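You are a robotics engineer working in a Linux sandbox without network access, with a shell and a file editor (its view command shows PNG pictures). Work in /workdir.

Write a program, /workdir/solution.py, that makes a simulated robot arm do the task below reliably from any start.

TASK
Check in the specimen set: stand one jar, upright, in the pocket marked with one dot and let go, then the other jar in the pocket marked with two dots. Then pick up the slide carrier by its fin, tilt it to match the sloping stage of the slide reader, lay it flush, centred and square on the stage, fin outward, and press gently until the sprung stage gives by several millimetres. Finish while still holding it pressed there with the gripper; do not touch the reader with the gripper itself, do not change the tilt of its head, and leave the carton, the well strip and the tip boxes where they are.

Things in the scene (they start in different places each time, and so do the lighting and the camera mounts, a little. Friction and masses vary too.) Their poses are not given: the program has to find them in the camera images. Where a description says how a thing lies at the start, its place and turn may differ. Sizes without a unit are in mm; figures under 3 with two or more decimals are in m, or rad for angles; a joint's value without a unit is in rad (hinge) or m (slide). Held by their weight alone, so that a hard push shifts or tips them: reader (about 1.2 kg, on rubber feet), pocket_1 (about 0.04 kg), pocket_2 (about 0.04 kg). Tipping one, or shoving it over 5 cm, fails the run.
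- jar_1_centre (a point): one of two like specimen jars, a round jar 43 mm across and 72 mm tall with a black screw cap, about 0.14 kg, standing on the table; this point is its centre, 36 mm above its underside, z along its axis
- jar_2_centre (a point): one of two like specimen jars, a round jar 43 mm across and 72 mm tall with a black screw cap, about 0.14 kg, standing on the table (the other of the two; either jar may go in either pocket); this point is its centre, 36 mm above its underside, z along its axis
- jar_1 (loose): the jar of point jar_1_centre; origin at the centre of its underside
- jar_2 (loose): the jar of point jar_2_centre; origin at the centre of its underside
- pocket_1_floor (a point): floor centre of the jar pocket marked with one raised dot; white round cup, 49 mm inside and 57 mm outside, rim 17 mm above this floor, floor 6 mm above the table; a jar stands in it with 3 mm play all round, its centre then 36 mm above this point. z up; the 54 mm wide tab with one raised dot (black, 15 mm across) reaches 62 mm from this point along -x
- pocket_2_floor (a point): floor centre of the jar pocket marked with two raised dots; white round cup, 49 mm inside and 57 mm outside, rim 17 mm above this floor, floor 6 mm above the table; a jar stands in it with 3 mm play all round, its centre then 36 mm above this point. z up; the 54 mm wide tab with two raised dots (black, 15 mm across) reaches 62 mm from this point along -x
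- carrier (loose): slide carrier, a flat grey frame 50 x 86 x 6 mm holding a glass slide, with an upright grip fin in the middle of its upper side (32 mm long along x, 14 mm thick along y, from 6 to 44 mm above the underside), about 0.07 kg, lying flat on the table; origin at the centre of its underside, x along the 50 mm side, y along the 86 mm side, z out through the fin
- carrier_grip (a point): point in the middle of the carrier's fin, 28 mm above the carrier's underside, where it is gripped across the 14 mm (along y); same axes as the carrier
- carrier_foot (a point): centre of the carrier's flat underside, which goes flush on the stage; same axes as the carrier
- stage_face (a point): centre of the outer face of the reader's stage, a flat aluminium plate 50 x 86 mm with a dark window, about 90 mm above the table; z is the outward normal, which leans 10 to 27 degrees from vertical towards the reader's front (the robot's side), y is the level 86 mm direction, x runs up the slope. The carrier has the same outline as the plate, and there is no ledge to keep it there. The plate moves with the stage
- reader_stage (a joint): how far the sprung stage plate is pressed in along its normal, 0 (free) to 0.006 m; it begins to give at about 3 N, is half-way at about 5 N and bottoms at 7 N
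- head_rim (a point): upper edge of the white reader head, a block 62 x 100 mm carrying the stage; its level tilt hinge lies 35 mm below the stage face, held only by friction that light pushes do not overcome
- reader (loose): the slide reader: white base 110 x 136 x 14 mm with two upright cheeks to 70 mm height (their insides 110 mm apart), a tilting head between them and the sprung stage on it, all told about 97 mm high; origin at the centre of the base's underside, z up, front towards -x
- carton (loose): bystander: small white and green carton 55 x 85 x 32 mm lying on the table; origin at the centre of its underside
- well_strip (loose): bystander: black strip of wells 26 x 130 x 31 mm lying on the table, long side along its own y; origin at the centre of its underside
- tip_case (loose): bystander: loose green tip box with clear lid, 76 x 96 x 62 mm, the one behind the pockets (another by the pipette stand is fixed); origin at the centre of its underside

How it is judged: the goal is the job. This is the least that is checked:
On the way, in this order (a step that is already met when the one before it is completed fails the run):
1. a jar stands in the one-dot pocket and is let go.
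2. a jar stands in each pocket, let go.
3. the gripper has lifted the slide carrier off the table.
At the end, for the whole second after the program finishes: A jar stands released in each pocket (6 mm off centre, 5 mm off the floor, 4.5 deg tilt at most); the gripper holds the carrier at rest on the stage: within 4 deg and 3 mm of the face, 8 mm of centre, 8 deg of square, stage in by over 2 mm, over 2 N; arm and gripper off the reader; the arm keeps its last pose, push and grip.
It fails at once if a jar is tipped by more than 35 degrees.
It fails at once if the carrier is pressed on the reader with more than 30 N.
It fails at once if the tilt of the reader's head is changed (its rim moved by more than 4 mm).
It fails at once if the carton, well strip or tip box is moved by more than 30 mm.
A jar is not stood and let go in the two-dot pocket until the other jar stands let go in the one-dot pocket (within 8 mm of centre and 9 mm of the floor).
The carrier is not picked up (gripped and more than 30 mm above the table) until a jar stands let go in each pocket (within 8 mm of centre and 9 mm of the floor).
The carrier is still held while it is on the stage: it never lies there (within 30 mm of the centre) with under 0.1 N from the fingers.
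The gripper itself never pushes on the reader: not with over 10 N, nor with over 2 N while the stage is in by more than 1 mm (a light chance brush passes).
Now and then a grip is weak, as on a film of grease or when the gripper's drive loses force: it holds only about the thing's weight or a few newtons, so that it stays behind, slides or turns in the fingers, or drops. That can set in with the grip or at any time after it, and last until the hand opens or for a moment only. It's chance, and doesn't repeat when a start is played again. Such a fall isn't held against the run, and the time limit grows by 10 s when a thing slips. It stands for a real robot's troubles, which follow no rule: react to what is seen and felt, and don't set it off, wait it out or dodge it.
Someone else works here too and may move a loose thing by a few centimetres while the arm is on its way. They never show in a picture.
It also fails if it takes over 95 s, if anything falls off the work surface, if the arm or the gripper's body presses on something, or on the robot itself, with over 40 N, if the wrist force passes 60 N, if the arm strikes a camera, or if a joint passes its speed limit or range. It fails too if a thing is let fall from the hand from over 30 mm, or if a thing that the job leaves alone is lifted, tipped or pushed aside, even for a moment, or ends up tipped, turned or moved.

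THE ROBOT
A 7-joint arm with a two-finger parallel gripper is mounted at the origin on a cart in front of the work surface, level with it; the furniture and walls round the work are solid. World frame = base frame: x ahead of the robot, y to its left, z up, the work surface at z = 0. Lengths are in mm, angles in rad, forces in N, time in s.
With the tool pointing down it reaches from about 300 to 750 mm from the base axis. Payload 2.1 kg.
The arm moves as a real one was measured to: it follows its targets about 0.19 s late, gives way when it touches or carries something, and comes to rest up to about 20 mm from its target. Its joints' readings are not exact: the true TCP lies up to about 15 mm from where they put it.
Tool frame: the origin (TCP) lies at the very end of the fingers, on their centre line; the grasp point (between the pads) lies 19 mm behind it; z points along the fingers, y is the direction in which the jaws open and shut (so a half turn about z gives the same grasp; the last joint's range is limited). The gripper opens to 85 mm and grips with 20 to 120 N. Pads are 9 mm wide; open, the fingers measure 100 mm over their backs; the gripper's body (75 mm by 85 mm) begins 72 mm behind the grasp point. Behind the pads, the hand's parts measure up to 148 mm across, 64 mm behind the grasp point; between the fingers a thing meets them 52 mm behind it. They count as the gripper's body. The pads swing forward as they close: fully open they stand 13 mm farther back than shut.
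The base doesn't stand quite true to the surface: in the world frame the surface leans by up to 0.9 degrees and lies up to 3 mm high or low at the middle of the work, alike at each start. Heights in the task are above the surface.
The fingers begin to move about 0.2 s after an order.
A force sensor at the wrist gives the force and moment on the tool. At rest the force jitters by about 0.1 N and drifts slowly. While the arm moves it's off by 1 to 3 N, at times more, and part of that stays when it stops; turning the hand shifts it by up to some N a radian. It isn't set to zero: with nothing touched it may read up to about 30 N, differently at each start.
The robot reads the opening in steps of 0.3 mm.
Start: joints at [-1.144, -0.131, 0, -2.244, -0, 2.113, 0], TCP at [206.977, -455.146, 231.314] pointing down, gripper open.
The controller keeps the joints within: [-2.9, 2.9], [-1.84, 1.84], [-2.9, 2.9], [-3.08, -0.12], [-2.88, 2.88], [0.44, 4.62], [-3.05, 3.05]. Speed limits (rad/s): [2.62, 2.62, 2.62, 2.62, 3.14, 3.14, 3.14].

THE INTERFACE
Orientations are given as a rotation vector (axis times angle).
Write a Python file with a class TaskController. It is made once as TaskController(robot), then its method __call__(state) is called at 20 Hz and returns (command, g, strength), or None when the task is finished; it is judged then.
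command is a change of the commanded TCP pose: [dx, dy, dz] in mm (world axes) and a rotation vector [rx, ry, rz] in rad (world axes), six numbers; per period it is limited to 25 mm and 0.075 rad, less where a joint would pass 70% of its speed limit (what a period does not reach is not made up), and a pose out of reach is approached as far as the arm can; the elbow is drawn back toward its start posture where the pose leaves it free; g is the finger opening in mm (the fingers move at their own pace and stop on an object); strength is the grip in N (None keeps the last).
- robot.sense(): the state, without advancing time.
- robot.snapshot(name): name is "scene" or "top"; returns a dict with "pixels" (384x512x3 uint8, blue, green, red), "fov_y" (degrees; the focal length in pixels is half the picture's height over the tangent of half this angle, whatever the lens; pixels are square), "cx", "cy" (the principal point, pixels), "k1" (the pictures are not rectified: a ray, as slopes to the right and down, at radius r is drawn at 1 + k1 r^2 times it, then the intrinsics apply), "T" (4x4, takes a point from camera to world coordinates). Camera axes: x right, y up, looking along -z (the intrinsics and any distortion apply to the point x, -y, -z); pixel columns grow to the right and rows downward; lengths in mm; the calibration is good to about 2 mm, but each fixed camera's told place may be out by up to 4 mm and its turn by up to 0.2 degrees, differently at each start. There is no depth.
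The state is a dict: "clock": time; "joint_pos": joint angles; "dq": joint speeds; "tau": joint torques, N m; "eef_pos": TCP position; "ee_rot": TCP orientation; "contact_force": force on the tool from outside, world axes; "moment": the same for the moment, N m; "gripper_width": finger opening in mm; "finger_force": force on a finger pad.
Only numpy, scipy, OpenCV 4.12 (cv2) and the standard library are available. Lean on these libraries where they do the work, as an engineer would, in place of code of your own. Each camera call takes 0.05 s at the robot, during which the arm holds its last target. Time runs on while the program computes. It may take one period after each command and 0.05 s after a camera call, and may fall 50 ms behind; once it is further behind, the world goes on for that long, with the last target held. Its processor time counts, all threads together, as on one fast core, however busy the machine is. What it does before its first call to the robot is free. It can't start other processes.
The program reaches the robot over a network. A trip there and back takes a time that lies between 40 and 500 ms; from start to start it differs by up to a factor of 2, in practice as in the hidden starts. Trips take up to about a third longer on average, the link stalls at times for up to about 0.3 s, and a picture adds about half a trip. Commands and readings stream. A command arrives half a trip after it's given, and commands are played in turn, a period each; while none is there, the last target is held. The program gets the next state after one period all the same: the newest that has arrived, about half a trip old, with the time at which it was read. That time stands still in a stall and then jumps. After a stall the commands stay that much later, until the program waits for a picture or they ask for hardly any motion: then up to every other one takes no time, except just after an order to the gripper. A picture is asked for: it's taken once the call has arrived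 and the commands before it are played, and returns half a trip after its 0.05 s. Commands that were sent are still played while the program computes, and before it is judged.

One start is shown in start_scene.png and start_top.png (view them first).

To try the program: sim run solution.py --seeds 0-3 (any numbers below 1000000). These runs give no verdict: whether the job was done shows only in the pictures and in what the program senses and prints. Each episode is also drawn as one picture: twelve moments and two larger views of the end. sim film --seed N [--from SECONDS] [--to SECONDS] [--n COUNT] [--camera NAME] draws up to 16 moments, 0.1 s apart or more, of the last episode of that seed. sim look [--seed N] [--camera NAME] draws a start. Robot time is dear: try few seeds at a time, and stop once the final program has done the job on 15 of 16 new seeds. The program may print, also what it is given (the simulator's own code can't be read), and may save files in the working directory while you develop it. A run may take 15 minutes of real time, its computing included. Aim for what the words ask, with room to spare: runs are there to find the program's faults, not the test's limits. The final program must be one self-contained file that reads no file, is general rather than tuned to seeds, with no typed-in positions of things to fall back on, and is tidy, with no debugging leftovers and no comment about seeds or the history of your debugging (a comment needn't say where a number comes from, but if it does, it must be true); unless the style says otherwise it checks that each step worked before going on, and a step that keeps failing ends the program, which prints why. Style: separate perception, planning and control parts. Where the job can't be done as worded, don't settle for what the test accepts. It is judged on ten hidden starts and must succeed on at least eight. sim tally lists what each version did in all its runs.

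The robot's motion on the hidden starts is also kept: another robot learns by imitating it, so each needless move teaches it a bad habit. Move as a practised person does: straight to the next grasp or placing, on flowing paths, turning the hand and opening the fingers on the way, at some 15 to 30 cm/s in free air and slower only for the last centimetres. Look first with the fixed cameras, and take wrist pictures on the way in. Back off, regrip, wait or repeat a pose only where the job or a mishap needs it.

View /workdir/start_scene.png

View /workdir/start_top.png

```bash
cd /workdir; ls -la; sim --help; sim run --help; sim look --help; sim film --help; nproc; python3 -V; python3 -c "import cv2,scipy,numpy;print(cv2.__version__,scipy.__version__,numpy.__version__)"; pip list 2>/dev/null
```

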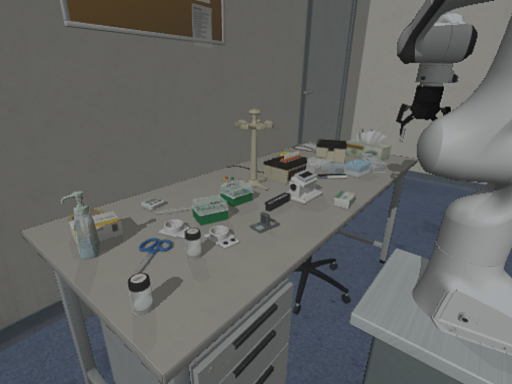

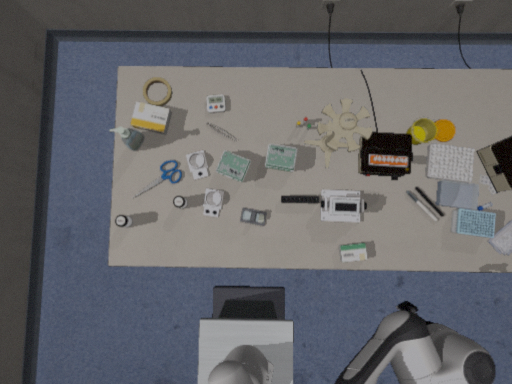

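```text
total 528
drwxr-xr-x  3 agent agent   4096 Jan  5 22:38 .
drwxr-xr-x 23 root  root    4096 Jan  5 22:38 ..
drwxr-xr-x  2 agent agent   4096 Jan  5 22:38 pics
-rw-r--r--  1 agent agent 232338 Jan  1  1970 start_scene.png
-rw-r--r--  1 agent agent 291946 Jan  1  1970 start_top.png
usage: sim [-h] {run,look,film,tally} ...

positional arguments:
  {run,look,film,tally}

options:
  -h, --help            show this help message and exit
usage: sim run [-h] [--seeds SEEDS] [--film] program

positional arguments:
  program

options:
  -h, --help     show this help message and exit
  --seeds SEEDS
  --film
usage: sim look [-h] [--seed SEED] [--camera CAMERA]

options:
  -h, --help       show this help message and exit
  --seed SEED
  --camera CAMERA
usage: sim film [-h] [--seed SEED] [--from START] [--to STOP] [--n N]
                [--camera CAMERA]

options:
  -h, --help       show this help message and exit
  --seed SEED
  --from START
  --to STOP
  --n N
  --camera CAMERA
4
Python 3.13.15
4.12.0 1.16.1 2.3.5
```

```bash
cd /workdir; ls pics; sim look --seed 1; sim look --seed 1 --camera top; sim look --seed 1 --camera foo; sim tally; ls -la pics
python3 -c "
import cv2
a=cv2.imread('start_scene.png');b=cv2.imread('start_top.png')
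cv2.imwrite('/tmp/a.png',cv2.resize(a[150:330,110:380],None,fx=5,fy=5,interpolation=cv2.INTER_CUBIC))
cv2.imwrite('/tmp/b.png',cv2.resize(b[120:280,105:385],None,fx=5,fy=5,interpolation=cv2.INTER_CUBIC))"
```

View /tmp/a.png

View /tmp/b.png

```text
picture: /workdir/pics/look_1.png
picture: /workdir/pics/look_2.png
no runs yet
total 524
drwxr-xr-x 2 agent agent   4096 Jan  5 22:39 .
drwxr-xr-x 3 agent agent   4096 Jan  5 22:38 ..
-rw-r--r-- 1 agent agent 235299 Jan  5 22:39 look_1.png
-rw-r--r-- 1 agent agent 290739 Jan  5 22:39 look_2.png
refused: cameras: scene, top
```

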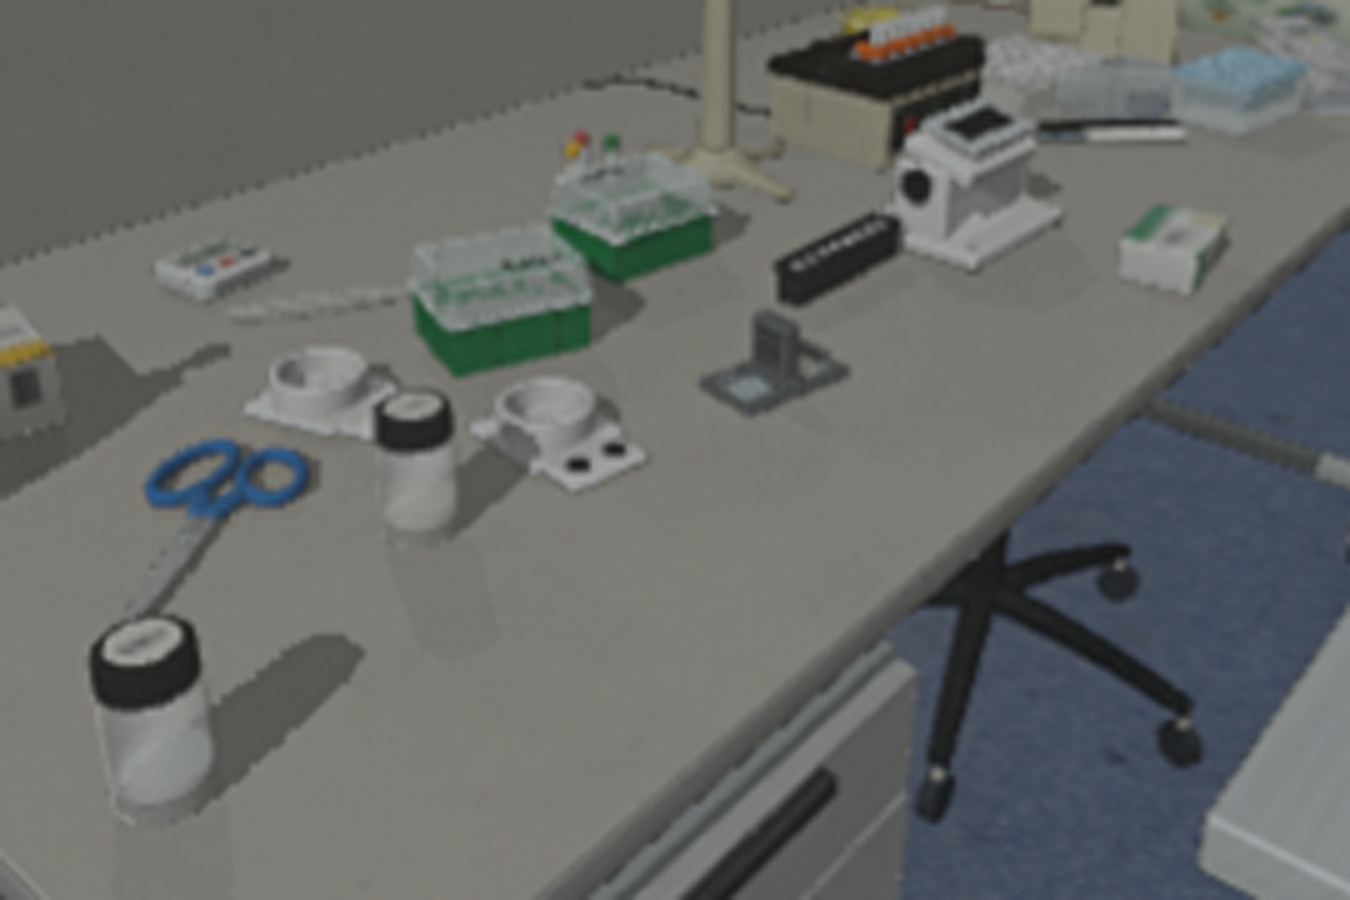

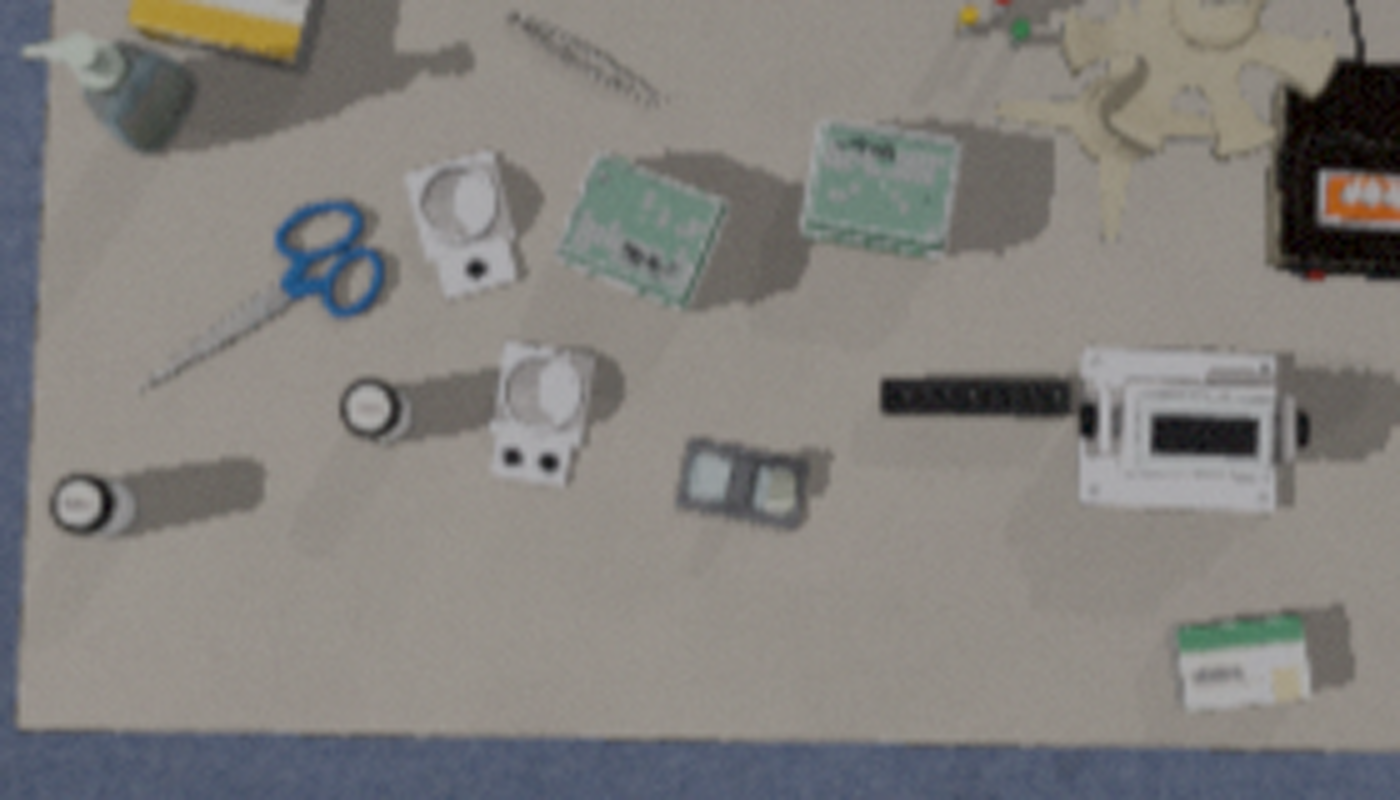

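```bash
cd /workdir; mkdir -p dev data; cat > dev/grab.py <<'E'
import pickle, os, time, numpy as np
class TaskController:
    def __init__(s, robot):
        s.r=robot
    def __call__(s, st):
        d={'state':st}
        for n in ('top','scene'):
            d[n]=s.r.snapshot(n); print(n, s.r.sense()['clock'])
        d['top2']=s.r.snapshot('top')
        key='%.3f'%d['top']['T'][0][3]
        print('KEY',key, os.getcwd())
        print({k:v for k,v in d['top'].items() if k!='pixels'})
        print({k:v for k,v in d['scene'].items() if k!='pixels'})
        print(st)
        pickle.dump(d,open('data/start_%s.pkl'%key,'wb'))
        return None
E
time sim run dev/grab.py --seeds 0-3; ls data pics
```

```text
seed 0: ran (2.01 s)
  peaks (forces smoothed over 0.04 s; joint_speed as a share of its limit): {'wrist_N': 0.05, 'joint_speed': 0.0}
  printed:
    top 0.1833
    scene 0.4167
    KEY 469.470 /workdir
    {'fov_y': 51.546868916510505, 'cx': 249.42181019815283, 'cy': 187.9383588360433, 'k1': 0.01161681909729736, 'T': array([[ 4.09865631e-03,  9.95862808e-01, -9.07770324e-02,
             4.69469536e+02],
           [-9.99991550e-01,  4.11070648e-03, -5.42205048e-05,
            -6.03835616e+00],
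           [ 3.19161551e-04,  9.07764876e-02,  9.95871240e-01,
             1.39041463e+03],
           [ 0.00000000e+00,  0.00000000e+00,  0.00000000e+00,
             1.00000000e+00]])}
    {'fov_y': 66.44910389127911, 'cx': 250.80642537530366, 'cy': 193.14310565689564, 'k1': 0.007080114312552876, 'T': array([[-7.87586772e-01,  2.36267674e-01, -5.69108656e-01,
             4.07952576e+01],
           [-6.15928849e-01, -3.29430385e-01,  7.15616709e-01,
             6.13323425e+02],
           [-1.84045886e-02,  9.14140693e-01,  4.04979091e-01,
             4.46057250e+02],
           [ 0.00000000e+00,  0.00000000e+00,  0.00000000e+00,
             1.00000000e+00]])}
    {'clock': 0.0, 'joint_pos': array([-1.14401900e+00, -1.24038874e-01,  3.63270764e-05, -2.24299914e+00,
           -4.05384252e-07,  2.11271044e+00,  3.58775645e-05]), 'dq': array([-0.00062686, -0.00032106, -0.00055577,  0.00031031,  0.00026764,
            0.00095296,  0.0001495 ]), 'tau': array([  0.18798044, -27.35918499,   0.10909629,  23.66913941,
             0.69426005,   2.52506559,  -0.09049623]), 'eef_pos': array([ 206.83379509, -454.81125184,  228.11085814]), 'ee_rot': array([-2.63864803,  1.69878016,  0.00824987]), 'contact_force': array([  6.43800008,  12.34124192, -20.66950032]), 'moment': array([ 0.36891531, -0.01638391,  0.10355569]), 'finger_force': 0.0, 'gripper_width': 85.24999999999999}
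seed 1: ran (2.08 s)
  peaks (forces smoothed over 0.04 s; joint_speed as a share of its limit): {'wrist_N': 0.05, 'joint_speed': 0.0}
  printed:
    top 0.1833
    scene 0.45
    KEY 471.694 /workdir
    {'fov_y': 51.546868916510505, 'cx': 249.42181019815283, 'cy': 187.9383588360433, 'k1': 0.01161681909729736, 'T': array([[-1.92916060e-02,  9.97629823e-01, -6.60497603e-02,
             4.71693570e+02],
           [-9.99801187e-01, -1.89160828e-02,  6.30618977e-03,
            -1.74793345e+01],
           [ 5.04184025e-03,  6.61582853e-02,  9.97796403e-01,
             1.38748110e+03],
           [ 0.00000000e+00,  0.00000000e+00,  0.00000000e+00,
             1.00000000e+00]])}
    {'fov_y': 66.44910389127911, 'cx': 250.80642537530366, 'cy': 193.14310565689564, 'k1': 0.007080114312552876, 'T': array([[-7.60869965e-01,  2.67816082e-01, -5.91059592e-01,
             5.61411570e+01],
           [-6.48902703e-01, -3.11954264e-01,  6.93981138e-01,
             6.31116941e+02],
           [ 1.47574921e-03,  9.11569571e-01,  4.11143210e-01,
             4.50534418e+02],
           [ 0.00000000e+00,  0.00000000e+00,  0.00000000e+00,
             1.00000000e+00]])}
    {'clock': 0.0, 'joint_pos': array([-1.14399606e+00, -1.24017854e-01,  4.34041525e-06, -2.24302197e+00,
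            6.07382907e-06,  2.11277111e+00, -9.45764063e-06]), 'dq': array([-5.38123072e-04, -9.57041557e-05,  6.01954386e-04,  8.35269018e-04,
            3.43812809e-04,  4.92353776e-04,  3.23350249e-04]), 'tau': array([  0.1887375 , -27.35355177,   0.11180439,  23.67584513,
             0.69927806,   2.52722914,  -0.09058443]), 'eef_pos': array([ 206.83395285, -454.81793174,  228.09515105]), 'ee_rot': array([-2.6386771 ,  1.69873695,  0.00821947]), 'contact_force': array([  1.8288103, -11.7885053,  -5.3305372]), 'moment': array([ 0.0235789 , -0.00655032,  0.00892637]), 'finger_force': 0.0, 'gripper_width': 85.24999999999999}
seed 2: ran (1.94 s)
  peaks (forces smoothed over 0.04 s; joint_speed as a share of its limit): {'wrist_N': 0.05, 'joint_speed': 0.0}
  printed:
    top 0.1583
    scene 0.375
    KEY 456.448 /workdir
    {'fov_y': 51.546868916510505, 'cx': 249.42181019815283, 'cy': 187.9383588360433, 'k1': 0.01161681909729736, 'T': array([[-2.90769406e-02,  9.95814095e-01, -8.66534406e-02,
             4.56448057e+02],
           [-9.99556257e-01, -2.95277199e-02, -3.92461923e-03,
            -2.40894342e+01],
           [-6.46686967e-03,  8.65008728e-02,  9.96230786e-01,
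             1.41424093e+03],
           [ 0.00000000e+00,  0.00000000e+00,  0.00000000e+00,
             1.00000000e+00]])}
    {'fov_y': 66.44910389127911, 'cx': 250.80642537530366, 'cy': 193.14310565689564, 'k1': 0.007080114312552876, 'T': array([[-7.69423450e-01,  2.71189791e-01, -5.78311033e-01,
             3.68647599e+01],
           [-6.38682392e-01, -3.14588226e-01,  7.02224359e-01,
             6.11395337e+02],
           [ 8.50623481e-03,  9.09664963e-01,  4.15255702e-01,
             4.56664466e+02],
           [ 0.00000000e+00,  0.00000000e+00,  0.00000000e+00,
             1.00000000e+00]])}
    {'clock': 0.0, 'joint_pos': array([-1.14396519e+00, -1.24017069e-01,  1.90920936e-05, -2.24300128e+00,
           -1.88802782e-05,  2.11278951e+00,  5.82800822e-06]), 'dq': array([ 0.00035823,  0.00014641,  0.00031043, -0.00013207,  0.0002689 ,
            0.00018273,  0.00013577]), 'tau': array([  0.18787882, -27.35872243,   0.10338508,  23.66907796,
             0.69580333,   2.52544791,  -0.09658946]), 'eef_pos': array([ 206.85561702, -454.82377658,  228.10579736]), 'ee_rot': array([-2.63874777,  1.69870191,  0.00818887]), 'contact_force': array([ -0.48164403,  -4.47304744, -17.74419111]), 'moment': array([ 0.12223218, -0.26034924,  0.06122194]), 'finger_force': 0.0, 'gripper_width': 85.24999999999999}
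seed 3: ran (1.99 s)
  peaks (forces smoothed over 0.04 s; joint_speed as a share of its limit): {'wrist_N': 0.05, 'joint_speed': 0.0}
  printed:
    top 0.1667
    scene 0.4
    KEY 471.889 /workdir
    {'fov_y': 51.546868916510505, 'cx': 249.42181019815283, 'cy': 187.9383588360433, 'k1': 0.01161681909729736, 'T': array([[-1.26097492e-02,  9.97197520e-01, -7.37434797e-02,
             4.71889302e+02],
           [-9.99901274e-01, -1.30324332e-02, -5.25342439e-03,
            -2.46326244e+01],
           [-6.19975874e-03,  7.36699549e-02,  9.97263406e-01,
             1.40944230e+03],
           [ 0.00000000e+00,  0.00000000e+00,  0.00000000e+00,
             1.00000000e+00]])}
    {'fov_y': 66.44910389127911, 'cx': 250.80642537530366, 'cy': 193.14310565689564, 'k1': 0.007080114312552876, 'T': array([[-7.59292008e-01,  2.84688745e-01, -5.85173449e-01,
             4.58030937e+01],
           [-6.50189792e-01, -2.94580959e-01,  7.00339413e-01,
             6.22613352e+02],
           [ 2.69977926e-02,  9.12235922e-01,  4.08774684e-01,
             4.60722537e+02],
           [ 0.00000000e+00,  0.00000000e+00,  0.00000000e+00,
             1.00000000e+00]])}
    {'clock': 0.0, 'joint_pos': array([-1.14398743e+00, -1.24021196e-01, -3.81651247e-06, -2.24300389e+00,
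            3.69436098e-05,  2.11275903e+00,  1.30604655e-05]), 'dq': array([ 4.14773191e-05,  2.66169104e-04, -1.72969282e-04,  9.21388017e-06,
           -2.50856600e-05, -3.37470416e-04,  5.66413624e-05]), 'tau': array([  0.19359801, -27.35631685,   0.10632613,  23.6639334 ,
             0.69565688,   2.52871757,  -0.08940875]), 'eef_pos': array([ 206.84205885, -454.81917817,  228.10404236]), 'ee_rot': array([-2.63862984,  1.69877742,  0.00818389]), 'contact_force': array([5.83220014e+00, 3.47340021e-03, 5.97242534e-01]), 'moment': array([-0.00646031, -0.07968948,  0.04067763]), 'finger_force': 0.0, 'gripper_width': 85.24999999999999}
4 run
data:
start_456.448.pkl
start_469.470.pkl
start_471.694.pkl
start_471.889.pkl

pics:
look_1.png
look_2.png

real	0m7.276s
user	0m0.037s
sys	0m0.004s
```

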